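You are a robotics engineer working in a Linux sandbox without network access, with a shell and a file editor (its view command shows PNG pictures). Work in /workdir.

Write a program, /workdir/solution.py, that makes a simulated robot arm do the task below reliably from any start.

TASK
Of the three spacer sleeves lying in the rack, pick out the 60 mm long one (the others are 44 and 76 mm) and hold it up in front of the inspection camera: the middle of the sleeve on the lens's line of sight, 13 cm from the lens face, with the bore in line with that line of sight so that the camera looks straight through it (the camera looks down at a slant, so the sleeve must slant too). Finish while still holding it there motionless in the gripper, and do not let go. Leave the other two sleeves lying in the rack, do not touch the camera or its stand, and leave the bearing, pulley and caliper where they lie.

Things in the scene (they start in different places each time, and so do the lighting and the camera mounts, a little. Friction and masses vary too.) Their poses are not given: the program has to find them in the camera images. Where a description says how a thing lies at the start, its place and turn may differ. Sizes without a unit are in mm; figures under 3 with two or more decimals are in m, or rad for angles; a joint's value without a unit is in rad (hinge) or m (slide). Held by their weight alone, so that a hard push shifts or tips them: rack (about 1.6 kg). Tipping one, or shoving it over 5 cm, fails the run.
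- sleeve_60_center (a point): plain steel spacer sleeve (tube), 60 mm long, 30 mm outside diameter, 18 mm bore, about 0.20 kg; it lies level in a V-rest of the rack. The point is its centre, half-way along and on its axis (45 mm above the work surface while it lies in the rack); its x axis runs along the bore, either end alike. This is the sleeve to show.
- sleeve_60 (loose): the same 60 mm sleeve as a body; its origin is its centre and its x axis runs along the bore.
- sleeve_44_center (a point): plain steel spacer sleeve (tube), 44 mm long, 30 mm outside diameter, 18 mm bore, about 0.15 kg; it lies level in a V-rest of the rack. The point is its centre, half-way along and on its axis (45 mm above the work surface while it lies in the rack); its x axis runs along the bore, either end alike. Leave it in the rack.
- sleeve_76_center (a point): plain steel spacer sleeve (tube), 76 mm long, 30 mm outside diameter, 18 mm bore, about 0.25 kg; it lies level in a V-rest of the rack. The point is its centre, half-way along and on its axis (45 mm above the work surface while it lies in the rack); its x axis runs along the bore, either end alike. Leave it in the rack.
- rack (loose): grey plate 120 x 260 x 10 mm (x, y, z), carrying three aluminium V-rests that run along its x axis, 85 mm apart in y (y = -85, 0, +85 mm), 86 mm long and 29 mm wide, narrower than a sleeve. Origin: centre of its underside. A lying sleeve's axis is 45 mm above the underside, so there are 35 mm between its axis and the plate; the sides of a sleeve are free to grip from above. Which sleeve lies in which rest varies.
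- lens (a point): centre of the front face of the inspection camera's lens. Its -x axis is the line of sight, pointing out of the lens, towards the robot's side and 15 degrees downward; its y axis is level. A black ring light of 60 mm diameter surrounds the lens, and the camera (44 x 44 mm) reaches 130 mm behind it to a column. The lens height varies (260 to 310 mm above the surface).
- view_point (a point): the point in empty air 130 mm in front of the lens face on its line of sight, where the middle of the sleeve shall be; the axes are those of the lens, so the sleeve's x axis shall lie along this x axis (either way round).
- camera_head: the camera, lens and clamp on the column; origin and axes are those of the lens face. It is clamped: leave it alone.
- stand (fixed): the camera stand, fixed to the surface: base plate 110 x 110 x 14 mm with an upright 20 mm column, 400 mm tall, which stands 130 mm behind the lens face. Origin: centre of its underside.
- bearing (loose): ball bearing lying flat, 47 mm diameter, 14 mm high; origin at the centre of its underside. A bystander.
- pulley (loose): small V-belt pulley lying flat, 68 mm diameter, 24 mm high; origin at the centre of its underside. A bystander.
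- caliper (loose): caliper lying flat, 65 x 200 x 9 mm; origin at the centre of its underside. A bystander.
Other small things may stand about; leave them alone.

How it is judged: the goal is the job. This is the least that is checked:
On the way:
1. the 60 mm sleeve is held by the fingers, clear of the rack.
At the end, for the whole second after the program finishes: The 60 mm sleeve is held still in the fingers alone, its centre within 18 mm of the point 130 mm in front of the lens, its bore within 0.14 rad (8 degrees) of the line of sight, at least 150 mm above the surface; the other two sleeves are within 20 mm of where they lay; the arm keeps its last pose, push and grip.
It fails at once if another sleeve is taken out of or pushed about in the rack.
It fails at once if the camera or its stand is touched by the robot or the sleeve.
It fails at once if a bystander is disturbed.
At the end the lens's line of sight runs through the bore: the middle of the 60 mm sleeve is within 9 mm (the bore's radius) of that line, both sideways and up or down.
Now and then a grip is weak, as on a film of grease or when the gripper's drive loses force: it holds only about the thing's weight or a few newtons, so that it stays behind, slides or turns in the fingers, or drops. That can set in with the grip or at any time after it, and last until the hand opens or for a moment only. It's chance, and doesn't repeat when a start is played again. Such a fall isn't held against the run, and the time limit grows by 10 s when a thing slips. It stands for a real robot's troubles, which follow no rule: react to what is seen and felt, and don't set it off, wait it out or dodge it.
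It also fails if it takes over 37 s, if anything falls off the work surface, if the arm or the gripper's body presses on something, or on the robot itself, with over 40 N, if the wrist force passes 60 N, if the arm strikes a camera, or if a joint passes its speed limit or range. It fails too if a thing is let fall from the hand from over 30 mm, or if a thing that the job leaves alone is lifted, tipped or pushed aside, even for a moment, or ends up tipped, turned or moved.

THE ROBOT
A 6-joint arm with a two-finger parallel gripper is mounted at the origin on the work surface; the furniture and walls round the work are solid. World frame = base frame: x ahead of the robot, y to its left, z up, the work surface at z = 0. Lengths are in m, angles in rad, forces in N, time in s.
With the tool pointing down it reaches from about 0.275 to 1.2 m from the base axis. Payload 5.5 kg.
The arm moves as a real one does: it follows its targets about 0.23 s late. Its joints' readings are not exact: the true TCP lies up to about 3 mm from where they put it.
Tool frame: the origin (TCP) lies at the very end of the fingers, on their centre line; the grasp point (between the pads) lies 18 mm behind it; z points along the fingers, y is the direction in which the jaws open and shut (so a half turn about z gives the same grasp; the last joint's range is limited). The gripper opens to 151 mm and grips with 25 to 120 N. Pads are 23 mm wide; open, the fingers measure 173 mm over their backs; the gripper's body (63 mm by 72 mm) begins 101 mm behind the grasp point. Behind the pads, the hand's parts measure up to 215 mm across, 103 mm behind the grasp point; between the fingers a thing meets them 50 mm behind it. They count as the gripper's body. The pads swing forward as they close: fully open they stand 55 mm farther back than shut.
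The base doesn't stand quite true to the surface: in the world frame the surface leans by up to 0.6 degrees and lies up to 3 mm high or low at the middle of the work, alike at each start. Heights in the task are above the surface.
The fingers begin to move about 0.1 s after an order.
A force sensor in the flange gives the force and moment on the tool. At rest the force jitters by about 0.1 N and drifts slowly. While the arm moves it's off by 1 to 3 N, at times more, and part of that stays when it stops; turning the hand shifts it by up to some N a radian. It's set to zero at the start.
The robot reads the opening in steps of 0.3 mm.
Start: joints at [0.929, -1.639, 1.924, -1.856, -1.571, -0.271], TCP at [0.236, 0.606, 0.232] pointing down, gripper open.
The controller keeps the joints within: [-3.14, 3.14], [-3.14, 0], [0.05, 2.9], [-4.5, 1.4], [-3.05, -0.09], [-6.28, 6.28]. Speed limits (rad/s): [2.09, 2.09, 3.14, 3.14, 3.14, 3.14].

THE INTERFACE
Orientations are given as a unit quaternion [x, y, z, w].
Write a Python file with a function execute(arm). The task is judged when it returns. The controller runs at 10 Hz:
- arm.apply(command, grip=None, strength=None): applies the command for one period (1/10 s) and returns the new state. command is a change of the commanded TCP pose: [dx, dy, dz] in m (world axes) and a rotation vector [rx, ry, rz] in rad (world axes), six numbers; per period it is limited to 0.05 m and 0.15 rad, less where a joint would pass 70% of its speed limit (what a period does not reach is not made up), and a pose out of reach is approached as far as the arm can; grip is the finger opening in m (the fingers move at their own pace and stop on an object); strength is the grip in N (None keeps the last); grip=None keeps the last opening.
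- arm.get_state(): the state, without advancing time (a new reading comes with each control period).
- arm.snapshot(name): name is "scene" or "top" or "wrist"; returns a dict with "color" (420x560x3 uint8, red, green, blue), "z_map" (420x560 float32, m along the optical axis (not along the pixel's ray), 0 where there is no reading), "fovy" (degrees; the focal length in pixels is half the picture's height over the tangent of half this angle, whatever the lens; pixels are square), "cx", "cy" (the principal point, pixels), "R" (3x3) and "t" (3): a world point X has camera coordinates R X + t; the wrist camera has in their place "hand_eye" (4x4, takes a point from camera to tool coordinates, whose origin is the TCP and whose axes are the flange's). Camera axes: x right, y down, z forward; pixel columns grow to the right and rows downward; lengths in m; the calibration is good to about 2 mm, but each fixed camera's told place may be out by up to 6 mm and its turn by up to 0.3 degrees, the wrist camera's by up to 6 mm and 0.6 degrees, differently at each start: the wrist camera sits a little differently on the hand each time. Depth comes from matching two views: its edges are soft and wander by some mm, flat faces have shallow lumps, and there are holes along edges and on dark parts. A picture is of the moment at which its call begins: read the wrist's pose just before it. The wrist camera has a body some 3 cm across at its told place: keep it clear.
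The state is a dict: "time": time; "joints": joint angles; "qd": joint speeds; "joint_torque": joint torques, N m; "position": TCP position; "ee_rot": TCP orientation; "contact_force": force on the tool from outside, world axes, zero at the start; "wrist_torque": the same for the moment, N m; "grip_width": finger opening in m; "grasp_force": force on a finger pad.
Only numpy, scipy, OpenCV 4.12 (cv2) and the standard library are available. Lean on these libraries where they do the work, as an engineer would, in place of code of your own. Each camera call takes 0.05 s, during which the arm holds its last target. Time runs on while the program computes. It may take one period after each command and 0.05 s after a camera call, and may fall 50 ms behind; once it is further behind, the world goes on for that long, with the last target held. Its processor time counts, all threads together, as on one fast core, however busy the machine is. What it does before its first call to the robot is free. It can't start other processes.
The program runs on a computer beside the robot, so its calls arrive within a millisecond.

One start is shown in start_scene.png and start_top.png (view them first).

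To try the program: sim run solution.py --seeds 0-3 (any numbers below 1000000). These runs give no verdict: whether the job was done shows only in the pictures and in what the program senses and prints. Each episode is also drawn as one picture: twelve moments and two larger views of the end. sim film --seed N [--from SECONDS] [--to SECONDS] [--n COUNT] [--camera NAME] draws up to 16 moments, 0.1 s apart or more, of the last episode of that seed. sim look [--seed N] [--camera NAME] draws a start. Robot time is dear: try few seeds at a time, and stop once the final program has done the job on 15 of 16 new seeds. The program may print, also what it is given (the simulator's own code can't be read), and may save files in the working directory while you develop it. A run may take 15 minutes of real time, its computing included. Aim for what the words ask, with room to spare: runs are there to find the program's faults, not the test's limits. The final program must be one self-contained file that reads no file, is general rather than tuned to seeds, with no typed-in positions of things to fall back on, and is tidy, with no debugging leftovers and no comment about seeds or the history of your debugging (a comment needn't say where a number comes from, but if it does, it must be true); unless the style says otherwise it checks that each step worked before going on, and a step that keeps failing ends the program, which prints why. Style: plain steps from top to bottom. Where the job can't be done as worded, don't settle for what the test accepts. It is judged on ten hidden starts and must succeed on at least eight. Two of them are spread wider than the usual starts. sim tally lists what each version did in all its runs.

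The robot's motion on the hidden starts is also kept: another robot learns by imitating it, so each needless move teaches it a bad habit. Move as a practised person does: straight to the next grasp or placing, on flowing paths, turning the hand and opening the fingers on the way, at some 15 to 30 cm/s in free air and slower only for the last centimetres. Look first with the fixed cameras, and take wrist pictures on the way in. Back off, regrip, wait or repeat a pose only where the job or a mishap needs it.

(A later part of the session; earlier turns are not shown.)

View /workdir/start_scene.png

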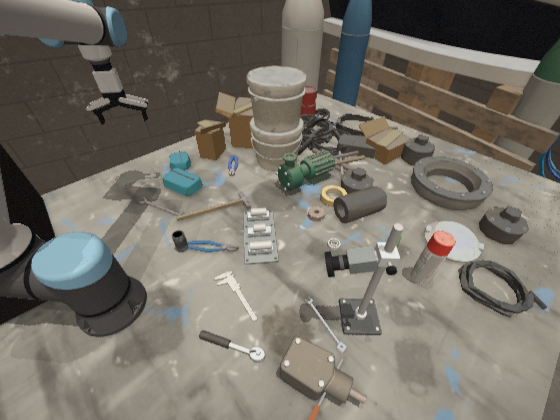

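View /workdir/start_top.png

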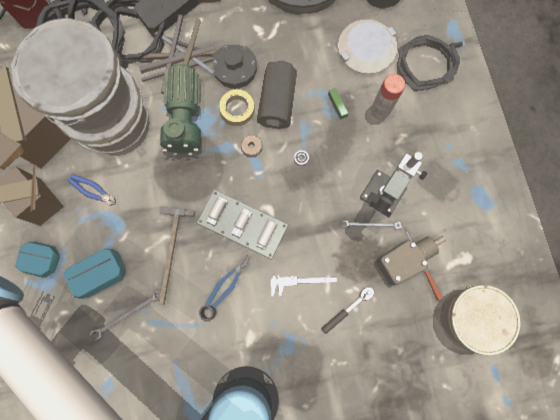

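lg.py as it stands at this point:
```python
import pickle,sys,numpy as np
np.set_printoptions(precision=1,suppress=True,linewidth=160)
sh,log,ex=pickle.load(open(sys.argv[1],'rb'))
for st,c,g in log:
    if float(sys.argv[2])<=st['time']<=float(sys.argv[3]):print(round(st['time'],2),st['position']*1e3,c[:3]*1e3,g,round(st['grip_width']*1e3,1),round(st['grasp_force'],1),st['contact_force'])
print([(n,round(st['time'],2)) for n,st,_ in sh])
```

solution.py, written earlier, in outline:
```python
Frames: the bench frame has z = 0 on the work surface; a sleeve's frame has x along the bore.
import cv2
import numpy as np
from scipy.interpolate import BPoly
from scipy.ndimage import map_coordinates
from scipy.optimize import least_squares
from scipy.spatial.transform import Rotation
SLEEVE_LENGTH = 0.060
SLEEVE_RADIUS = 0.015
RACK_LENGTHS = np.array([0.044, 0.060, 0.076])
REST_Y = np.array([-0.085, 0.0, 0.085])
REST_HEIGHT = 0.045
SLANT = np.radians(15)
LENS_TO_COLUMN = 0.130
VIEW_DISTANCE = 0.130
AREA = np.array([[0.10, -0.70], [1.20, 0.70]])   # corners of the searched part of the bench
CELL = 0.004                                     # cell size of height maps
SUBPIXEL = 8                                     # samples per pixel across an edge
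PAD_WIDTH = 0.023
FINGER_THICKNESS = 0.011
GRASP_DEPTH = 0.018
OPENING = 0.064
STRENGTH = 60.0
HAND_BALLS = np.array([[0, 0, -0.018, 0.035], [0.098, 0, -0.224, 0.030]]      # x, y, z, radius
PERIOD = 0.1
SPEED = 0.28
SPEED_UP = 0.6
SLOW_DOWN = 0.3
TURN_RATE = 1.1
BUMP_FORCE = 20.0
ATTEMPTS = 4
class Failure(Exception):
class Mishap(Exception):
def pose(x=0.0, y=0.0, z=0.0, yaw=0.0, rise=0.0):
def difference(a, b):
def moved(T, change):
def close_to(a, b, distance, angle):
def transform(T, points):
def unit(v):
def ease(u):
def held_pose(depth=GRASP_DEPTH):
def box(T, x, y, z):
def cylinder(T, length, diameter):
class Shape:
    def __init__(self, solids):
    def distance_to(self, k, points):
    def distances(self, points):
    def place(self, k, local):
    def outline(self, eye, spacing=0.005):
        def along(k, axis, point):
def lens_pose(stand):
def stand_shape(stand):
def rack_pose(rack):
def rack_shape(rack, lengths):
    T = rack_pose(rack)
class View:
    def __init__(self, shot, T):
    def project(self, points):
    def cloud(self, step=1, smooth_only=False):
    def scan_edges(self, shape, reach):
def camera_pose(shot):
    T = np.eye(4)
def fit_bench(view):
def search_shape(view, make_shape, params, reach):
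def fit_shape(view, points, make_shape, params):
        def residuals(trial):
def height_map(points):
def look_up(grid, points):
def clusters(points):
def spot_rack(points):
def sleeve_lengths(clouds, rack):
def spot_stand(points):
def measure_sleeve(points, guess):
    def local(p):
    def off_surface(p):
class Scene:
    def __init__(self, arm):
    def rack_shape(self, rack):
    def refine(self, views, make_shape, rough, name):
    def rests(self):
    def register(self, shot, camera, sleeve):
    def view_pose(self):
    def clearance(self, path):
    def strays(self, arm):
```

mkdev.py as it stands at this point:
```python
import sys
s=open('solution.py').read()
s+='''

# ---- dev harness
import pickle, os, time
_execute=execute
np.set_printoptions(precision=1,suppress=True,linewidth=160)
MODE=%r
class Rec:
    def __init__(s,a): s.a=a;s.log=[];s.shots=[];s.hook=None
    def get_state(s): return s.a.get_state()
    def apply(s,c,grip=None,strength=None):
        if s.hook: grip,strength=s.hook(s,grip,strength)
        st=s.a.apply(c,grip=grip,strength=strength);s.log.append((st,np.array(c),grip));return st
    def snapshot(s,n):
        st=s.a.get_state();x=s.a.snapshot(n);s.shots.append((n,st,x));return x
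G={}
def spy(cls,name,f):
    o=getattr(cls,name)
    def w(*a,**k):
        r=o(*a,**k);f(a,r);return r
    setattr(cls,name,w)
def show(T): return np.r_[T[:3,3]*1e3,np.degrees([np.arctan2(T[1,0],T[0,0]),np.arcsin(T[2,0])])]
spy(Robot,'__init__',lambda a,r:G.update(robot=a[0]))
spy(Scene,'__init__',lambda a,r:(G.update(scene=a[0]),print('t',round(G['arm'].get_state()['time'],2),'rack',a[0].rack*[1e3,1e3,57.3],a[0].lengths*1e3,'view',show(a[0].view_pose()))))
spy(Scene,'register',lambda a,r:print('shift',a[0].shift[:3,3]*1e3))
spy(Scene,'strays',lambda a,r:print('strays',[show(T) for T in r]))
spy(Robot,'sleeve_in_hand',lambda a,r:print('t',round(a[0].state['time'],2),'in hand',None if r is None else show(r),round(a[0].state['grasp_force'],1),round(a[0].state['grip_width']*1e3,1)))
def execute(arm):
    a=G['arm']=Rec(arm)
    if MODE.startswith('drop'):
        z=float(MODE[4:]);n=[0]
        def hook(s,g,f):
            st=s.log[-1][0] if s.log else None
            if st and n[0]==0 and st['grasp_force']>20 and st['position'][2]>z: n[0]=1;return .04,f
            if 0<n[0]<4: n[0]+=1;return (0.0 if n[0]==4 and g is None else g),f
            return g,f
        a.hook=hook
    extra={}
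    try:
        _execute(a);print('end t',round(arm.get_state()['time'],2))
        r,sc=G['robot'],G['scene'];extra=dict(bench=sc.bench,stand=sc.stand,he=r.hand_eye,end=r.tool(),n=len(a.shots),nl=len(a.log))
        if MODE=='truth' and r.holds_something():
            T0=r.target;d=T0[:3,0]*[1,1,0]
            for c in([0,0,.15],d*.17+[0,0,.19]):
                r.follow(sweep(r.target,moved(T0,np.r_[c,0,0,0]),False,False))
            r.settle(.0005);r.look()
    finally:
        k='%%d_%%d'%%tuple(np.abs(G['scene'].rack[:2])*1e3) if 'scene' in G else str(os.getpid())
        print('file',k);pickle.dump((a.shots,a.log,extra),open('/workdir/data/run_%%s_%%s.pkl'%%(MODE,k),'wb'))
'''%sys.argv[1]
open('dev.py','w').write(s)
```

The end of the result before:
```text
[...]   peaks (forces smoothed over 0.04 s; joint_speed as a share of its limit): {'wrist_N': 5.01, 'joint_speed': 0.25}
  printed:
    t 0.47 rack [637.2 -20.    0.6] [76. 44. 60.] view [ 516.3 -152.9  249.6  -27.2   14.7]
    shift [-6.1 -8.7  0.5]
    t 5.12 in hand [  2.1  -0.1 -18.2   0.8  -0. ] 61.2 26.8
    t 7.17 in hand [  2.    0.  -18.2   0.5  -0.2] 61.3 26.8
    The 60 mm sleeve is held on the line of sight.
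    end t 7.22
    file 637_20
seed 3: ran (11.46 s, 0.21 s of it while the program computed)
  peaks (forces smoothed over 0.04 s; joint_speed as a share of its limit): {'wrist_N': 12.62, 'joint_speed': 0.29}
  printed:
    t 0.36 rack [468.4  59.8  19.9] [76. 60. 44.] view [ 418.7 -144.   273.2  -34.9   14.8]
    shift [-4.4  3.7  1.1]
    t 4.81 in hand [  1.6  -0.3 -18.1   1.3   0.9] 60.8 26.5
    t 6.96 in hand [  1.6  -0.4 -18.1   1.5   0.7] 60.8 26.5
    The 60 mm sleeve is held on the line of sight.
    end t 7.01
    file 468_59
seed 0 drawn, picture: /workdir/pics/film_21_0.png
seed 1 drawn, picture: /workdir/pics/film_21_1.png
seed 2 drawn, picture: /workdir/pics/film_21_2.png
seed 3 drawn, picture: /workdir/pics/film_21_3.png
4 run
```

```bash
cd /workdir; cat > truth.py <<'E'
from solution import *
import pickle,glob,sys
np.set_printoptions(precision=1,suppress=True,linewidth=160)
def Tst(st):
    T=np.eye(4);T[:3,:3]=Rotation.from_quat(st['ee_rot']).as_matrix();T[:3,3]=st['position'];return T
ims=[];A=[]
for f in sorted(glob.glob('data/run_truth*')):
    sh,log,ex=pickle.load(open(f,'rb'))
    if len(sh)==ex['n']:print(f,'no truth');continue
    _,st,s=sh[-1];B=np.linalg.inv(ex['bench']);v=View(s,B@Tst(st)@ex['he'])
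    class Arm:
        def snapshot(self,n):return s
    r=Robot.__new__(Robot);r.arm=Arm();r.hand_eye=ex['he'];h=r.sleeve_in_hand()
    def head(p):
        S=stand_shape(p)
        for n in('T','half','round'):setattr(S,n,getattr(S,n)[:4])
        return S
    P=v.cloud(smooth_only=True);P=P[P[:,2]>.2]
    p=search_shape(v,head,ex['stand'],24);p=fit_shape(v,P,head,p);p=fit_shape(v,P,head,p)
    E=np.linalg.inv(lens_pose(p))@B@ex['end']@h
    e=np.r_[E[:3,3]*1e3+[130,0,0],np.degrees(np.arccos(abs(E[0,0]))),np.degrees(p[2]-ex['stand'][2])];A.append(e)
    print(f,'along,side,up mm; angle; dyaw',e)
    im=s['color'][...,::-1].copy();k,l,px,*_=v.scan_edges(head(p),2)
    for q in px:im[int(q[1]+.5),int(q[0]+.5)]=(0,0,255)
    ims.append(im)
print(np.mean(A,0),np.std(A,0),np.abs(A).max(0))
cv2.imwrite('pics/z.png',np.vstack([np.hstack(ims[:2]),np.hstack(ims[2:4])]))
E
python3 truth.py
```

View /workdir/pics/z.png

View /workdir/pics/film_21_0.png

```text
data/run_truth_468_59.pkl along,side,up mm; angle; dyaw [-0.8  4.3 -1.5  1.8  1.6]
data/run_truth_485_21.pkl along,side,up mm; angle; dyaw [ 0.3  0.1 -3.1  0.6  0.9]
data/run_truth_542_3.pkl along,side,up mm; angle; dyaw [ 1.1  4.  -3.5  1.5  1.3]
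data/run_truth_637_20.pkl along,side,up mm; angle; dyaw [ 1.3 -3.7 -0.2  0.8  1.1]
[ 0.5  1.2 -2.1  1.2  1.2] [0.8 3.3 1.3 0.5 0.3] [1.3 4.3 3.5 1.8 1.6]
```

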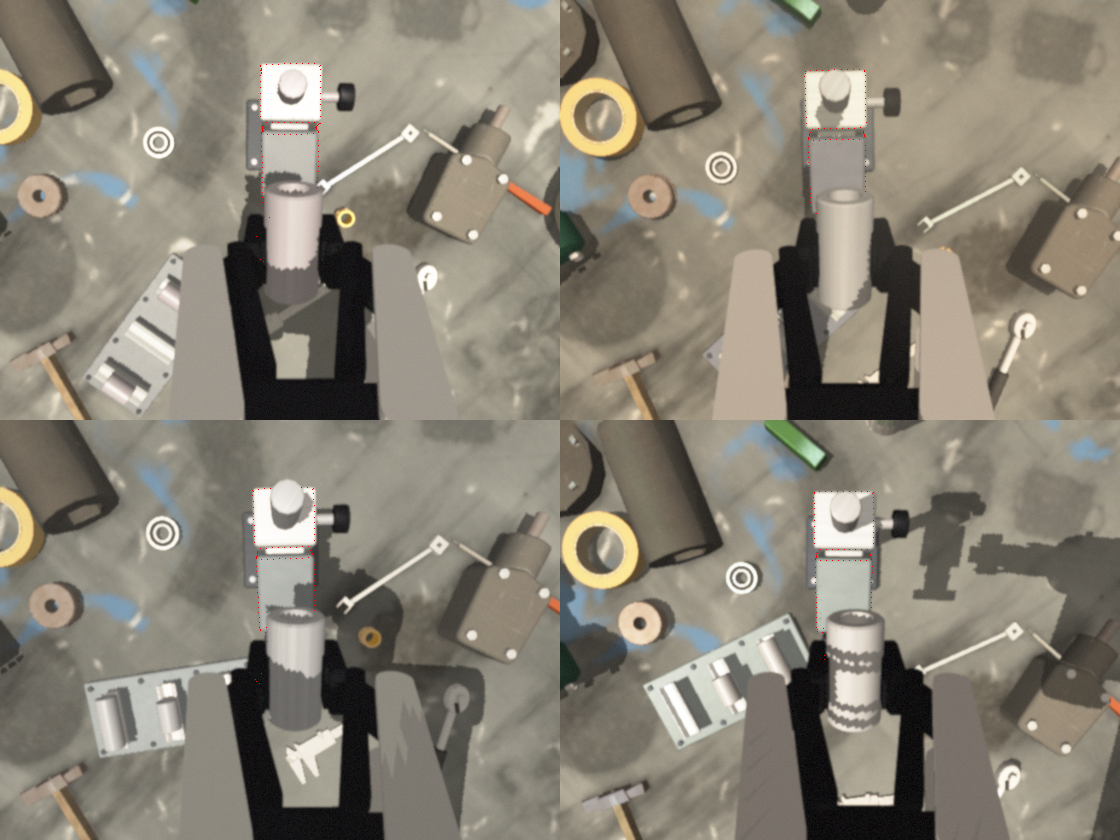

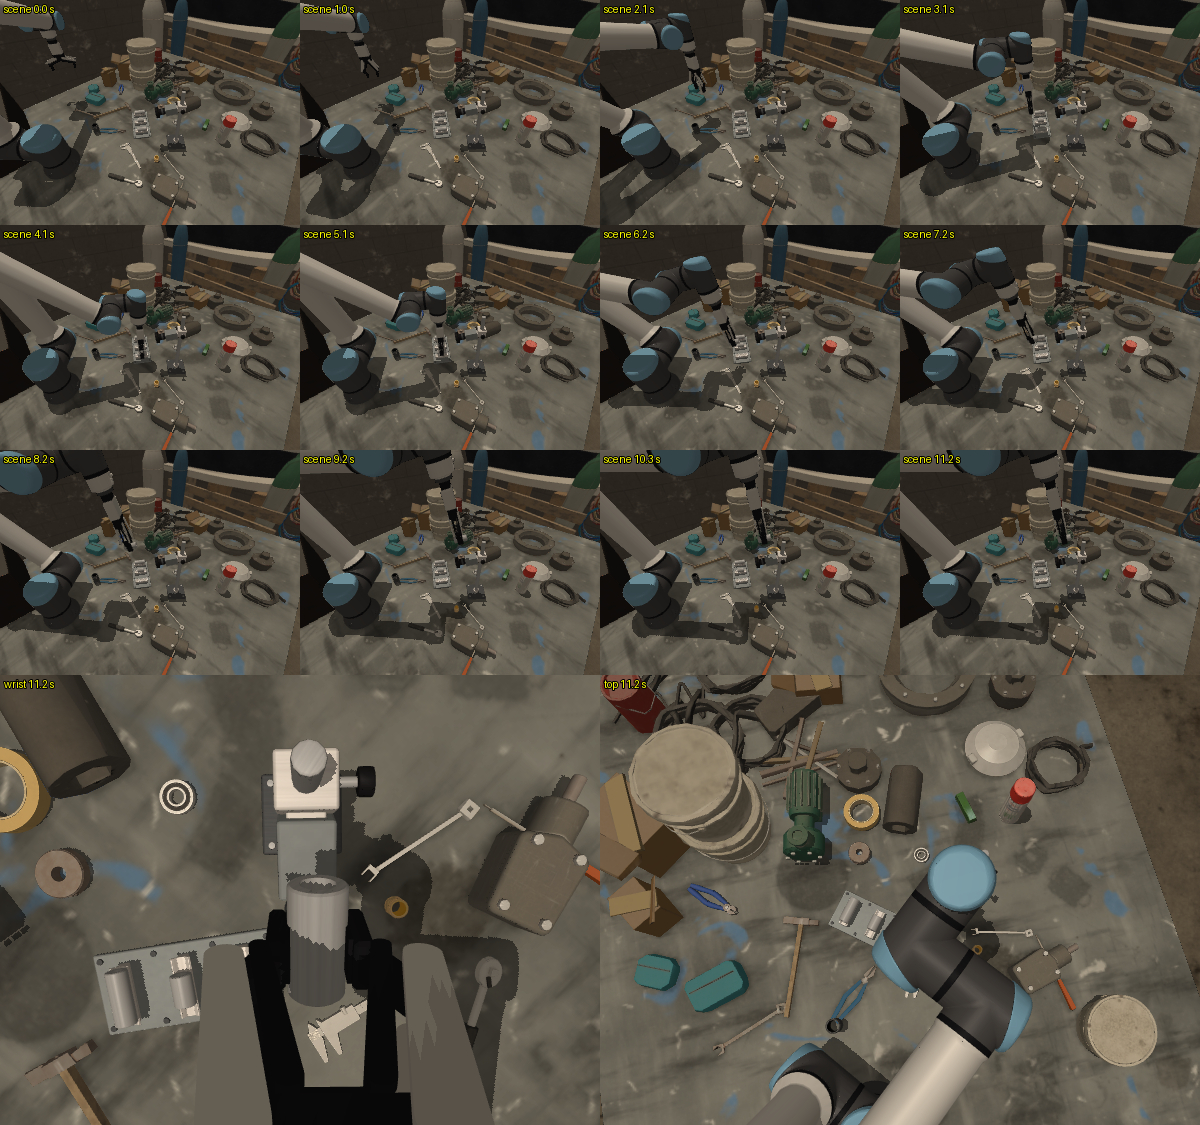

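```bash
cd /workdir; python3 - <<'E'
s=open('mkdev.py').read()
a=s.index("            for c in([0,0,.15]");b=s.index("    finally")
s=s[:a]+'''            for c in(T0[:3,0]*.06,d*.04+[0,0,.15],d*.12+T0[:3,1]*.11+[0,0,.17]):
                r.follow(sweep(r.target,moved(T0,np.r_[c,0,0,0]),False,False));r.settle(.0005);r.look()
'''+s[b:]
open('mkdev.py','w').write(s)
E
cat > truth.py <<'E'
from solution import *
import pickle,glob,sys
np.set_printoptions(precision=1,suppress=True,linewidth=160)
def Tst(st):
    T=np.eye(4);T[:3,:3]=Rotation.from_quat(st['ee_rot']).as_matrix();T[:3,3]=st['position'];return T
def se3(p):
    T=np.eye(4);T[:3,:3]=Rotation.from_rotvec(p[3:]).as_matrix();T[:3,3]=p[:3];return T
ims=[];A=[];out={}
for f in sorted(glob.glob('data/run_truth*')):
    sh,log,ex=pickle.load(open(f,'rb'))
    if len(sh)==ex['n']:print(f,'no truth');continue
    S=sh[-3:];B=np.linalg.inv(ex['bench']);c0=np.r_[ex['stand'][:2],.3]
    class Arm:
        def snapshot(self,n):return S[1][2]
    r=Robot.__new__(Robot);r.arm=Arm();r.hand_eye=ex['he'];h=r.sleeve_in_hand()
    # unknowns: stand(4), hand-eye rotation about the sleeve (3), bench tilt (2)
    def Bx(x):return pose(*c0)@se3(np.r_[0,0,0,x[7:9],0])@pose(*-c0)@B
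    def cams(x):return [Bx(x)@Tst(st)@pose(z=-.018)@se3(np.r_[0,0,0,x[4:7]])@pose(z=.018)@ex['he'] for _,st,_ in S]
    x=np.r_[ex['stand'],np.zeros(5)]
    v=View(S[2][2],cams(x)[2]);x[:4]=search_shape(v,stand_shape,x[:4],24)
    for reach in(6,4,3,2,1.5):
        shp=stand_shape(x[:4]);C=[]
        for (_,st,s),c in zip(S,cams(x)):
            v=View(s,c);P=v.cloud(step=3,smooth_only=True);P=P[P[:,2]>.2];d=shp.distances(P);m=abs(d.min(0))<.005
            sol=stand_shape(x[:4]);k,l,px,ac,con=v.scan_edges(sol,reach);o=con.argmax(1)/8-reach;g=(con.max(1)>.7)&(abs(o)<reach)
            C.append((s,d.argmin(0)[m],transform(np.linalg.inv(c),P[m]),k[g],l[g],(px+ac*o[:,None])[g],ac[g]))
        def res(y):
            shp=stand_shape(y[:4]);o=[y[4:7]/.003,y[7:]/.001]
            for (s,ow,P,k,l,e,ac),c in zip(C,cams(y)):
                o+=[shp.distance_to(ow,transform(c,P))/.002,np.sum((View(s,c).project(shp.place(k,l))[0]-e)*ac,1)/.5]
            return np.concatenate(o)
        x=least_squares(res,x,loss='soft_l1',x_scale='jac',max_nfev=8).x
    E=np.linalg.inv(lens_pose(x[:4]))@Bx(x)@ex['end']@h
    e=np.r_[E[:3,3]*1e3+[130,0,0],np.degrees(np.arccos(abs(E[0,0]))),np.degrees(x[2]-ex['stand'][2])];A.append(e)
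    out[f]=np.linalg.inv(Bx(x))@lens_pose(x[:4])
    print(f,'along,side,up mm; angle; dyaw',e,'rot',np.degrees(x[4:]))
    row=[]
    for (s,ow,P,k,l,e,ac),c in zip(C,cams(x)):
        im=s['color'][...,::-1].copy()
        for q in View(s,c).project(stand_shape(x[:4]).place(k,l))[0]:cv2.circle(im,(int(q[0]+.5),int(q[1]+.5)),1,(0,0,255),-1)
        row.append(im)
    ims.append(np.hstack(row))
print(np.mean(A,0),np.std(A,0),np.abs(A).max(0));pickle.dump(out,open('data/lens.pkl','wb'))
cv2.imwrite('pics/z.png',np.vstack(ims[:3]))
E
rm data/run_*; python3 mkdev.py truth; sim run dev.py --seeds 2-9 | grep -v drawn; python3 truth.py
```

View /workdir/pics/z.png

```text
seed 2: ran (13.56 s, 0.21 s of it while the program computed)
  peaks (forces smoothed over 0.04 s; joint_speed as a share of its limit): {'wrist_N': 5.73, 'joint_speed': 0.25}
  printed:
    t 0.36 rack [637.2 -20.    0.6] [76. 44. 60.] view [ 516.3 -152.9  249.6  -27.2   14.7]
    shift [-6.  -8.7  0.5]
    t 5.01 in hand [  2.4   0.  -18.2   0.6  -0.7] 60.9 26.8
    t 7.06 in hand [  2.3   0.  -18.2   0.4  -0.5] 61.0 26.8
    The 60 mm sleeve is held on the line of sight.
    end t 7.11
    file 637_20
seed 3: ran (13.14 s, 0.19 s of it while the program computed)
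  peaks (forces smoothed over 0.04 s; joint_speed as a share of its limit): {'wrist_N': 15.69, 'joint_speed': 0.29}
  printed:
    t 0.34 rack [468.4  59.8  19.9] [76. 60. 44.] view [ 418.7 -144.   273.2  -34.9   14.8]
    shift [-4.5  3.7  1.1]
    t 4.79 in hand [  1.5  -0.2 -18.1   1.6   0.2] 60.5 26.5
    t 6.94 in hand [  1.7  -0.3 -18.1   1.6   0. ] 60.5 26.5
    The 60 mm sleeve is held on the line of sight.
    end t 6.99
    file 468_59
seed 4: ran (13.61 s, 0.26 s of it while the program computed)
  peaks (forces smoothed over 0.04 s; joint_speed as a share of its limit): {'wrist_N': 11.78, 'joint_speed': 0.34}
  printed:
    t 0.41 rack [523.2  47.1   0.5] [44. 76. 60.] view [ 405.2 -289.7  270.3  -18.5   14.6]
    shift [ 1.7 -1.5 -7.1]
    t 4.66 in hand [  2.    0.  -18.8  -0.2  -0.6] 60.3 27.4
    t 7.41 in hand [  2.   -0.1 -18.9  -0.3  -0.6] 60.3 27.4
    The 60 mm sleeve is held on the line of sight.
    end t 7.46
    file 523_47
seed 5: ran (13.14 s, 0.19 s of it while the program computed)
  peaks (forces smoothed over 0.04 s; joint_speed as a share of its limit): {'wrist_N': 11.55, 'joint_speed': 0.33}
  printed:
    t 0.34 rack [502.7  68.4  -5.4] [60. 44. 76.] view [ 401.2 -207.1  238.6  -21.9   14.7]
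    shift [-4.4 -2.1 -4.6]
    t 4.99 in hand [  2.3   0.  -17.6  -0.3  -0. ] 60.5 27.1
    t 6.94 in hand [  2.4  -0.2 -17.6   0.   -0.2] 60.5 27.1
    The 60 mm sleeve is held on the line of sight.
    end t 6.99
    file 502_68
seed 6: ran (13.62 s, 0.27 s of it while the program computed)
  peaks (forces smoothed over 0.04 s; joint_speed as a share of its limit): {'wrist_N': 11.67, 'joint_speed': 0.38}
  printed:
    t 0.42 rack [535.7 -54.9   8.3] [76. 44. 60.] view [ 367.8 -301.   234.2  -19.8   14.9]
    shift [-4.4  0.8 -1.4]
    t 4.97 in hand [  2.1  -0.1 -18.2   0.4   0. ] 60.8 26.5
    t 7.32 in hand [  2.2  -0.  -18.2   0.5  -0.1] 60.8 26.5
    The 60 mm sleeve is held on the line of sight.
    end t 7.37
    file 535_54
seed 7: ran (15.58 s, 0.18 s of it while the program computed)
  peaks (forces smoothed over 0.04 s; joint_speed as a share of its limit): {'wrist_N': 18.48, 'joint_speed': 0.3}
  printed:
    t 0.33 rack [492.2 -29.3   0.4] [76. 60. 44.] view [ 496.3 -103.9  254.4  -31.2   14.8]
    shift [-5.9 -2.7  1.4]
    Mishap: the grip has lost its force.
    t 4.78 in hand [  2.   -0.  -16.8  -0.2  -0.6] 6.5 29.7
    t 7.73 in hand [  0.6  -0.  -17.   -0.6  -0. ] 60.7 26.5
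    t 9.38 in hand [  0.6   0.1 -17.   -0.6  -0.2] 60.7 26.5
    The 60 mm sleeve is held on the line of sight.
    end t 9.43
    file 492_29
seed 8: ran (13.05 s, 0.2 s of it while the program computed)
  peaks (forces smoothed over 0.04 s; joint_speed as a share of its limit): {'wrist_N': 11.24, 'joint_speed': 0.35}
  printed:
    t 0.35 rack [447.6 137.9  36.1] [76. 44. 60.] view [ 464.8 -221.1  232.2  -13.7   14.9]
    shift [-7.2 -4.1  2.1]
    t 4.3 in hand [  0.9   0.5 -16.9  -0.5   0.3] 60.7 26.5
    t 6.85 in hand [  0.7   0.6 -16.9  -0.2  -0. ] 60.7 26.5
    The 60 mm sleeve is held on the line of sight.
    end t 6.9
    file 447_137
seed 9: ran (13.24 s, 0.19 s of it while the program computed)
  peaks (forces smoothed over 0.04 s; joint_speed as a share of its limit): {'wrist_N': 14.2, 'joint_speed': 0.29}
  printed:
    t 0.34 rack [527.7 -38.7  13.6] [44. 60. 76.] view [ 413.9 -168.8  262.8  -28.2   14.7]
    shift [-4.  -5.4  0.5]
    t 5.19 in hand [ -0.4   0.  -17.8  -1.1  -0.6] 60.6 26.8
    t 7.04 in hand [ -0.2   0.  -17.8  -0.7  -0.3] 60.5 26.8
    The 60 mm sleeve is held on the line of sight.
    end t 7.09
    file 527_38
8 run
data/run_truth_447_137.pkl along,side,up mm; angle; dyaw [-2.3 -5.7  0.3  0.4  0.2] rot [ 0.3  0.5 -0.6 -0.   0.2]
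data/run_truth_468_59.pkl along,side,up mm; angle; dyaw [-3.   0.4 -1.2  0.8  0.8] rot [-0.3  0.5 -0.4  0.   0.2]
data/run_truth_492_29.pkl along,side,up mm; angle; dyaw [-1.8 -2.3 -1.3  0.6  0.7] rot [ 0.1  0.7 -0.   0.1  0.1]
data/run_truth_502_68.pkl along,side,up mm; angle; dyaw [-3.8 -3.4 -1.1  0.4  0.4] rot [ 0.1  0.4 -0.7 -0.   0.4]
data/run_truth_523_47.pkl along,side,up mm; angle; dyaw [-4.4 -2.5 -3.1  0.7  0.4] rot [-0.2  0.4 -0.1  0.1  0.4]
data/run_truth_527_38.pkl along,side,up mm; angle; dyaw [ 0.8 -3.5 -2.9  0.8  0.3] rot [ 0.  -0.1 -0.4  0.3  0. ]
data/run_truth_535_54.pkl along,side,up mm; angle; dyaw [-1.9 -3.1 -2.7  0.2 -0.2] rot [-0.2  0.5 -0.2 -0.   0.1]
data/run_truth_637_20.pkl along,side,up mm; angle; dyaw [ 1.  -5.1 -0.5  0.7  0.9] rot [ 0.2  0.2 -0.8  0.3 -0. ]
[-1.9 -3.2 -1.6  0.6  0.4] [1.8 1.8 1.1 0.2 0.3] [4.4 5.7 3.1 0.8 0.9]
```

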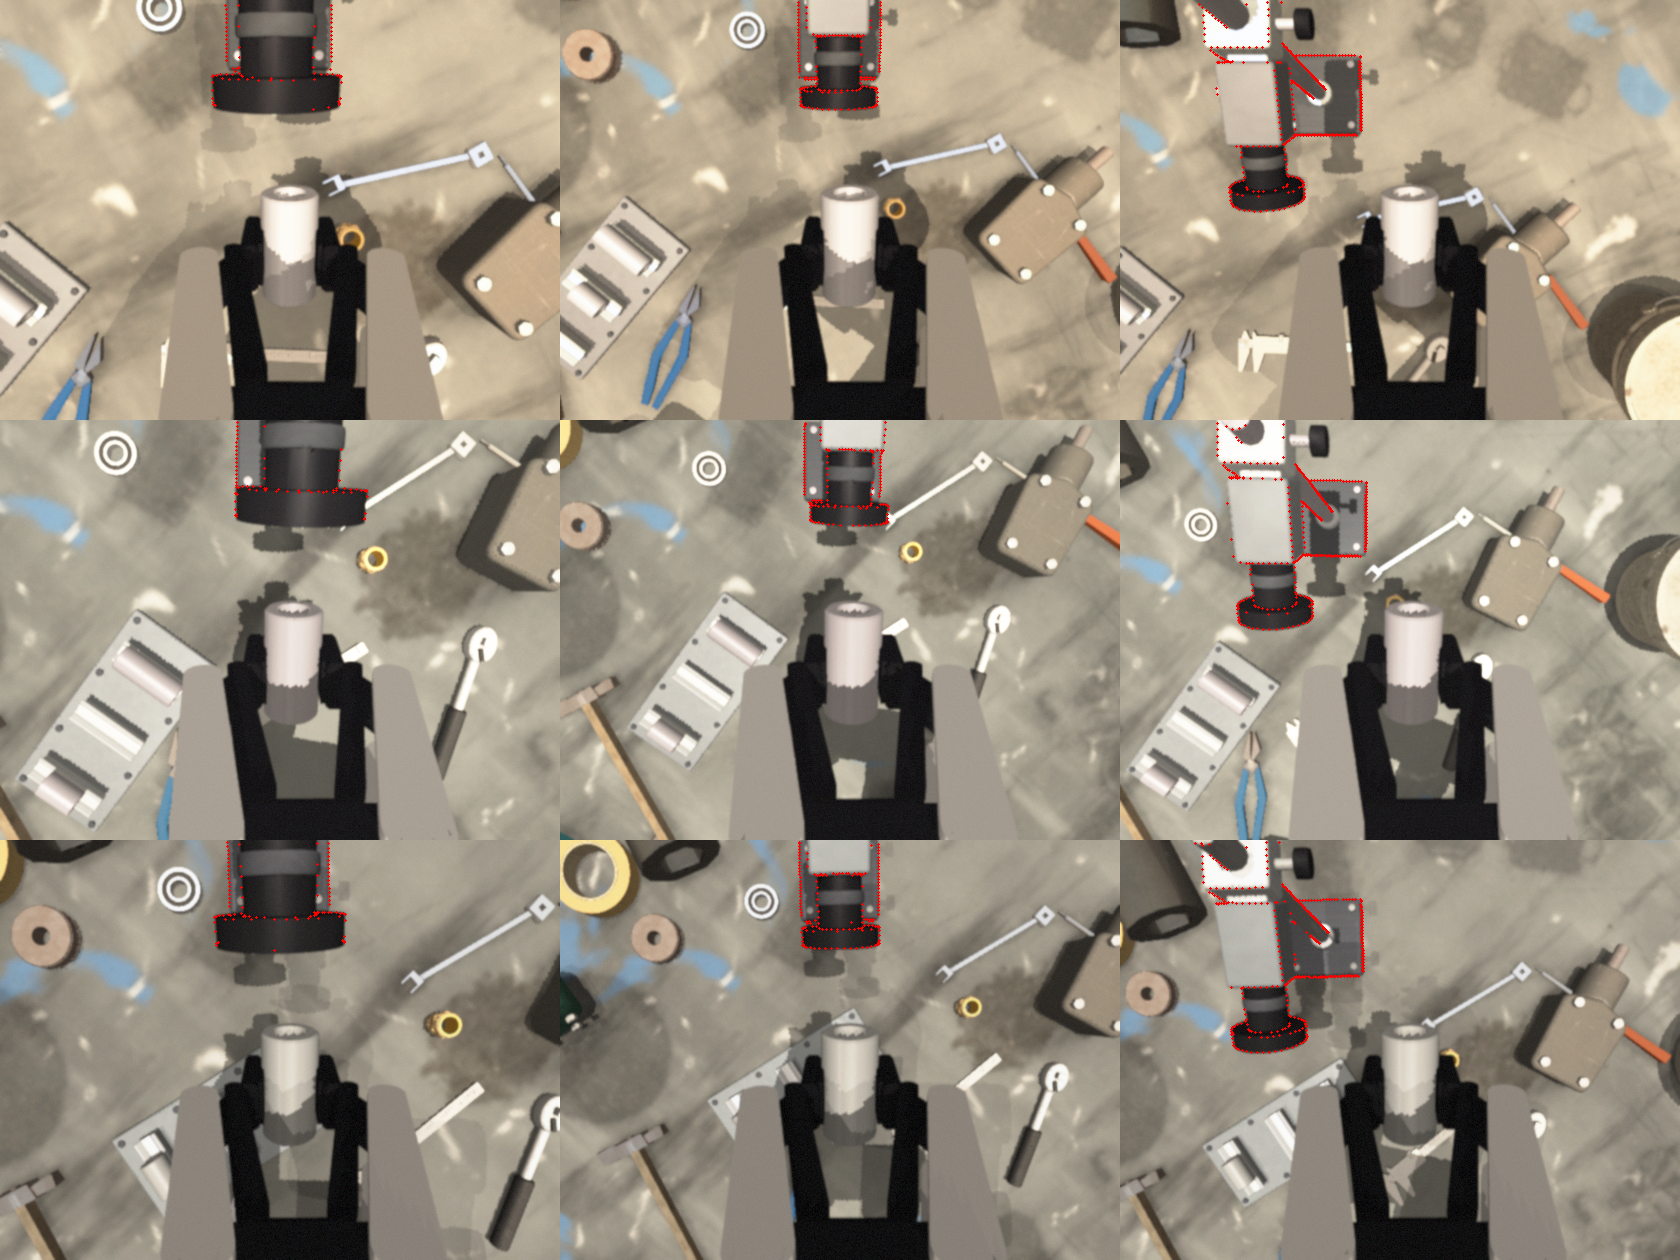

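```bash
cd /workdir; cat > t8.py <<'E'
import solution as S
from solution import *
import pickle,glob,sys
np.set_printoptions(precision=1,suppress=True,linewidth=160)
truth=pickle.load(open('data/lens.pkl','rb'))
def Tst(st):
    T=np.eye(4);T[:3,:3]=Rotation.from_quat(st['ee_rot']).as_matrix();T[:3,3]=st['position'];return T
def run(tag,mod=lambda n,s:s):
  A=[]
  for f,L in truth.items():
    sh,log,ex=pickle.load(open(f,'rb'));d={n:mod(n,s) for n,_,s in sh[:3]}
    class Arm:
        def snapshot(self,n):return d[n]
    sc=Scene(Arm());fits={}
    views=[View(d[n],T) for n,T in sc.cameras.items()];r0=spot_rack(sc.clouds[0]);s0=spot_stand(sc.clouds[0])
    per=[(fit_shape(v,P,sc.rack_shape,search_shape(v,sc.rack_shape,r0,8)),fit_shape(v,P,stand_shape,search_shape(v,stand_shape,s0,8))) for v,P in zip(views,sc.clouds)]
    _,st,s=sh[3];s=mod('wrist',s);cam=Tst(st)@ex['he'];sl=measure_sleeve(View(s,cam).cloud(2,True),sc.rests()[0]);sl=facing_camera(sc,sl)
    sc.register(s,cam,sl);row=[]
    for r,t in per+[(sc.rack,sc.stand)]:
        V=sc.bench@pose(*(sc.rack[:2]-r[:2]))@lens_pose(t)@pose(-.13);E=np.linalg.inv(L)@V
        row+=[*(E[:3,3]*1e3+[130,0,0]),np.degrees(E[1,0])]
    row+=list((np.linalg.inv(sc.rests()[0])@sl)[:3,3]*1e3)+[np.degrees((np.linalg.inv(sc.rests()[0])@sl)[1,0])]
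    A.append(row)
  A=np.array(A)
  if tag=='base':print(A)
  print(tag,'\n',A.mean(0),'\n',A.std(0))
if __name__=='__main__':
  run('base')
  run('half',lambda n,s:dict(s,cx=s['cx']-.5,cy=s['cy']-.5))
E
OMP_NUM_THREADS=1 python3 t8.py; python3 lg.py data/run_truth_492_29.pkl 4 7.2
```

```text
[[-2.4 -8.5  0.3  0.3 -1.2 -3.9  0.6 -0.6 -1.8 -6.2  0.5 -0.2  3.4  1.5  0.3 -1.6]
 [-2.8 -0.9 -0.5 -0.5 -3.2  0.9 -1.6 -0.9 -3.  -0.  -1.  -0.7  4.2 -0.   0.2  1.4]
 [-2.4 -2.3 -0.4 -0.3 -0.7 -2.5 -1.8 -1.  -1.6 -2.4 -1.1 -0.6  4.5  1.4  1.7  1.2]
 [-5.1 -4.7 -0.7 -0.1 -2.4 -2.9 -0.9 -0.6 -3.8 -3.8 -0.8 -0.4 -2.6  0.5  1.4 -0.2]
 [-5.  -3.3 -2.2 -0.2 -3.3 -2.5 -3.8 -0.6 -4.2 -2.9 -3.  -0.4 -0.5  2.4  2.9 -0.4]
 [-0.1 -5.7 -2.4  0.   1.6 -2.1 -2.8 -0.8  0.8 -3.9 -2.6 -0.4 -1.2  2.6  1.8 -1.5]
 [-1.8 -4.6 -2.4  0.6 -2.  -2.8 -2.4 -0.1 -1.9 -3.7 -2.4  0.2 -2.3  0.8  1.5 -0.4]
 [ 0.3 -3.8  0.3 -0.8  1.6 -7.2 -0.8 -1.1  1.  -5.5 -0.3 -0.9  0.9  1.2 -0.2 -1.1]]
base 
 [-2.4 -4.2 -1.  -0.1 -1.2 -2.9 -1.7 -0.7 -1.8 -3.6 -1.3 -0.4  0.8  1.3  1.2 -0.3] 
 [1.8 2.2 1.1 0.4 1.8 2.1 1.3 0.3 1.8 1.8 1.1 0.3 2.7 0.8 1.  1.1]
half 
 [-2.4 -4.2 -0.6 -0.2 -1.7 -2.9 -1.1 -0.8 -2.  -3.5 -0.8 -0.5  1.   1.3  1.1 -0.3] 
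 [1.9 2.4 1.  0.4 1.9 2.  1.2 0.3 1.8 1.9 1.  0.3 2.7 0.9 1.  1.1]
4.08 [490.6 -30.6  30.8] [0. 0. 0.] None 64.0 0.0 [-0.5 -3.9 -0.5]
4.18 [490.6 -30.6  29.2] [0. 0. 0.] 0.0 64.0 0.0 [-0.5 -4.8  0.4]
4.28 [490.6 -30.6  28.4] [0. 0. 0.] 0.0 49.8 0.0 [-0.2 -4.5 -0.3]
4.38 [490.6 -30.6  28.1] [0. 0. 0.] 0.0 33.8 0.0 [-0.5 -4.3  0. ]
4.48 [491.3 -30.9  28.5] [0. 0. 0.] 0.0 26.8 59.2 [-3.7 -2.3 14.1]
4.58 [491.3 -30.9  28.5] [0. 0. 0.] 0.0 26.8 59.4 [-4.6 -1.8 15.2]
4.68 [491.2 -30.9  28.6] [0.  0.  4.5] None 28.2 30.3 [ 1.1 -4.5 -0.2]
4.78 [490.5 -30.6  29.9] [0.  0.  9.7] None 29.7 6.5 [-0.4 -4.3 -1.5]
4.93 [490.6 -30.6  36.6] [0.  0.  3.2] None 29.7 5.6 [-1.  -5.1 -0.7]
5.03 [490.5 -30.7  40.7] [-2.9 -0.7  5.8] None 29.7 5.2 [-0.2 -4.  -0.6]
5.13 [489.6 -31.   44.6] [-3.3 -0.7 -8.6] None 29.1 3.9 [-0.3 -2.7  1.9]
5.23 [487.9 -31.2  44.6] [-0.3 -0.1 -6.9] None 28.5 8.2 [-0.1  1.4  4.5]
5.33 [486.2 -31.6  41. ] [ 0.   0.  -4.3] None 29.4 6.0 [-1.  -1.8  0.9]
5.43 [485.  -31.7  36.6] [ 0.   0.  -1.7] None 29.4 6.7 [-0.3 -1.3  0.5]
5.53 [484.4 -31.8  33.1] [0. 0. 0.] None 29.4 6.3 [-0.7 -1.4  1.2]
5.63 [484.2 -31.8  31.1] [0. 0. 0.] None 29.7 6.2 [-0.7 -1.6  0.3]
5.73 [484.1 -31.9  30.1] [0. 0. 0.] 0.064 29.7 6.2 [-0.6 -1.8  1.1]
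5.83 [484.1 -32.1  29.7] [0. 0. 0.] 0.064 43.9 0.0 [-0.6 -4.2  0.3]
5.93 [484.1 -32.1  29.5] [0. 0. 0.] 0.064 59.9 0.0 [-0.8 -4.3  0.4]
6.03 [484.1 -32.1  29.4] [0. 0. 0.] 0.064 64.0 0.0 [-0.5 -4.4  0.7]
6.13 [484.1 -32.1  29.4] [0. 0. 0.] 0.064 64.0 0.0 [-0.4 -4.1  0.4]
6.33 [484.2 -32.1  29.4] [2.2 0.3 0.6] 0.064 64.0 0.0 [-0.7 -4.1  0.3]
6.43 [485.1 -31.9  29.8] [4.5 0.6 4.2] 0.064 64.0 0.0 [-0.6 -4.1  0.1]
6.53 [487.3 -31.7  31.3] [ 1.4  0.2 -1.2] 0.064 64.0 0.0 [-1.  -4.3  0.4]
6.63 [489.7 -31.4  32.2] [ 0.   0.  -3.5] 0.064 64.0 0.0 [-0.  -4.1  1.5]
6.73 [491.  -31.2  31.3] [ 0.   0.  -1.5] 0.064 64.0 0.0 [-0.6 -4.5  0.3]
6.83 [491.6 -31.1  29.9] [0. 0. 0.] 0.0 64.0 0.0 [-0.4 -4.3 -0.5]
6.93 [491.9 -31.   28.9] [0. 0. 0.] 0.0 49.8 0.0 [-0.5 -4.5 -0.1]
7.03 [492.  -31.   28.4] [0. 0. 0.] 0.0 33.8 0.0 [-1.1 -4.1  0.4]
7.13 [492.7 -31.1  28.8] [0. 0. 0.] 0.0 26.8 59.4 [-4.6 -1.  16. ]
[('wrist', 0.0), ('top', 0.05), ('scene', 0.1), ('wrist', 2.83), ('wrist', 4.78), ('wrist', 6.13), ('wrist', 6.18), ('wrist', 7.73), ('wrist', 9.38), ('wrist', 10.73), ('wrist', 12.48), ('wrist', 14.23)]
```

```bash
cd /workdir; cat > t9.py <<'E'
from t8 import *
ims=[]
for f,L in truth.items():
    sh,log,ex=pickle.load(open(f,'rb'));d={n:s for n,_,s in sh[:3]}
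    class Arm:
        def snapshot(self,n):return d[n]
    sc=Scene(Arm());B=np.linalg.inv(ex['bench']);print(f)
    ts=np.array([l[0]['time'] for l in log]);ps=np.array([l[0]['position'] for l in log])
    for n,st,s in sh[3:]:
        v=View(s,B@Tst(st)@ex['he']);vel=np.array([np.interp(st['time'],ts,np.gradient(c,ts)) for c in ps.T])
        try:
            r=fit_shape(v,v.cloud(2,True),sc.rack_shape,search_shape(v,sc.rack_shape,np.r_[sc.rack,0],16))
        except Failure: continue
        if r is None: continue
        o=[]
        for T in sc.rests():
            T=ex['bench']@np.linalg.inv(sc.bench)@T
            S.SLEEVE_LENGTH=sc.lengths[np.argsort(np.abs(sc.lengths-.06))][len(o)]
            m=measure_sleeve(View(s,Tst(st)@ex['he']).cloud(2,True),T);o.append(np.nan if m is None else (np.linalg.inv(ex['bench']@rack_pose(r))@m)[1,3]*1e3);S.SLEEVE_LENGTH=.06
        print('  ',round(st['time'],2),vel*1e3,(r-np.r_[sc.rack,0])*[1e3,1e3,57.3,1e3],np.array(o))
    ims.append(sh[3][2]['color'][...,::-1])
cv2.imwrite('pics/z.png',np.vstack([np.hstack(ims[:3]),np.hstack(ims[3:6])]))
E
OMP_NUM_THREADS=1 python3 t9.py
```

View /workdir/pics/z.png

```text
data/run_truth_447_137.pkl
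   1.95 [  91.6 -228.1  -97.7] [ 0.   0.1 -0.7  0.1] [86.4  nan  1.4]
   4.3 [ 13.5 -52.6 192.6] [ 1.9  1.9 -1.  -0. ] [  nan -84.1   0.6]
   6.85 [ 1.  -3.2  0.1] [ 6.2  5.7 -1.  -1.5] [nan nan nan]
   8.2 [ 1.7 -0.5  0.5] [ 5.9  5.9 -0.8 -0.9] [nan nan nan]
   9.95 [-0.7 -0.1  1.7] [ 5.   5.2 -1.2 -1.6] [  nan -85.6  -0.5]
   11.7 [ 1.1 -3.1  0.2] [ 9.   6.6 -0.9  0.1] [nan nan nan]
data/run_truth_468_59.pkl
   2.54 [  95.1 -224.9  -91.8] [-0.  -0.  -0.6 -0. ] [  0.  -84.6  85.3]
   4.79 [  2.5  -5.1 159. ] [ 1.9  0.1 -0.  -0.7] [  nan -84.2  85.7]
   6.94 [-0.3 -2.8  0.1] [ 4.5  5.5 -0.1  0.1] [  nan -86.1  83.9]
   8.29 [ 1.5 -1.   0.5] [ 3.9  5.2 -0.1  1. ] [  nan -85.7  83.7]
   10.04 [-0.8  0.   1.7] [ 3.8  6.6 -0.2 -0.8] [  nan -85.5  84.3]
   11.79 [ 0.1 -3.3 -0. ] [5.3 6.3 0.  2.7] [ nan -85.  nan]
data/run_truth_492_29.pkl
   2.83 [  91.8 -229.9  -88.8] [ 0.  -0.   0.1 -0.2] [  1.4 -84.   86.2]
   4.78 [-3.9  1.4 25.8] [1.5 2.  0.  0.2] [ -0.5 -85.6  83.9]
   6.13 [ 0.2  0.1 -0.3] [ 1.6  0.1 -0.  -0.2] [ 1.   nan 85.9]
   6.18 [1.6 0.3 0.4] [ 1.5  2.  -0.  -0.3] [-0.9  nan 83.9]
   7.73 [  3.2  -3.5 157.5] [-0.2 -0.   0.1 -0.1] [  nan -83.9  85.8]
   9.38 [ 0.4 -2.5  0.4] [-0.4  3.4  0.1 -1.8] [ nan  nan 83.7]
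   10.73 [ 1.6 -0.9  0.5] [-1.4  2.3  0.1 -1.7] [nan nan nan]
   12.48 [-0.8 -0.   1.7] [-1.9  3.9  0.2 -4.5] [nan nan nan]
   14.23 [ 0.1 -3.1  0.2] [-2.   4.   0.1  0.1] [nan nan 84.]
data/run_truth_502_68.pkl
   2.74 [  96.5 -234.2  -86. ] [ 0.  -0.3 -0.3 -1. ] [-84.2   0.9  85.6]
   4.99 [  0.5  -7.8 159.8] [ 2.2  1.8 -0.1  0.5] [ nan -0.9 83.8]
   6.94 [-0.6 -2.5  0.1] [ 7.1  1.6 -0.3 -0.3] [nan nan nan]
   8.29 [ 1.7 -0.8  0.8] [ 6.1  2.1 -0.2  0.2] [ nan -1.8  nan]
   10.04 [-0.8  0.1  1.6] [ 7.   5.2 -0.3  2. ] [ nan -3.1 79.4]
   11.79 [ 0.8 -3.1  0.2] [ 7.3  3.  -0.3 -0.1] [nan nan nan]
data/run_truth_523_47.pkl
   2.41 [ 129.2 -214.6  -92.4] [-0.1  0.2  0.4  0.2] [87.1  nan  1.5]
   4.66 [  0.9 -10.  161.5] [-0.  -1.4  0.3  0.1] [nan nan 3.5]
   7.41 [-0.4 -3.1  0. ] [ 3.3  5.3 -0.2  3.8] [  nan -86.1   nan]
   8.76 [ 1.7 -0.6  0.4] [2.1 5.4 0.  3.2] [  nan -85.6   nan]
   10.51 [-0.7 -0.   1.8] [ 2.1  5.8 -0.   3.3] [  nan -84.9  -0.4]
   12.26 [ 0.9 -3.   0.2] [1.3 6.6 0.1 3.5] [  nan -85.6   nan]
data/run_truth_527_38.pkl
   2.94 [ 100.6 -224.7  -88.6] [-0.  -0.  -0.3 -0.1] [  2.6 -82.3  87.8]
   5.19 [  0.   -5.9 171. ] [-0.1  2.  -0.4 -0.9] [  nan -84.5  85.6]
   7.04 [-1.3 -2.2  0.2] [ 3.7  3.8 -0.1 -0.9] [  nan -85.8  84.2]
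   8.39 [ 1.6 -0.9  0.7] [ 2.8  4.7 -0.5 -3. ] [  nan -87.1  82.9]
   10.14 [-0.8  0.   1.7] [ 4.   4.1 -0.5 -5.9] [  nan -85.8  83.8]
   11.89 [ 0.4 -3.2  0.2] [ 4.5  4.3 -0.3 -1.4] [ nan  nan 83.5]
data/run_truth_535_54.pkl
   2.72 [ 112.3 -226.9  -84.7] [-0.5 -0.2 -0.3 -0.7] [85.9  nan  0.4]
   4.97 [ -2.9 -16.  167.4] [ 0.   0.1 -0.4  0.9] [nan nan 0.7]
   8.67 [ 1.7 -0.7  0.6] [ 1.9  4.2 -1.1  2.7] [  nan -85.8   nan]
   10.42 [-0.7  0.   1.7] [ 1.8  6.3 -1.   1.4] [  nan -86.7  -1.9]
   12.27 [ 0.4 -1.5  0.2] [ 1.9  5.  -0.9  3.7] [  nan -85.6   nan]
data/run_truth_637_20.pkl
   2.76 [ 150.  -204.3  -86.8] [-0.1 -0.1 -0.8 -0.1] [86.3  nan  1.3]
   5.01 [ -0.7  -8.3 168. ] [0.4 0.5 0.1 1.2] [nan nan 1.1]
   10.36 [-0.3 -0.4  0.8] [ 3.8 11.9 -0.6 -3.4] [  nan   nan -10.5]
   12.21 [ 0.2 -1.4  0.1] [ 4.6  4.2 -0.6 -2.8] [ nan  nan -1.6]
```

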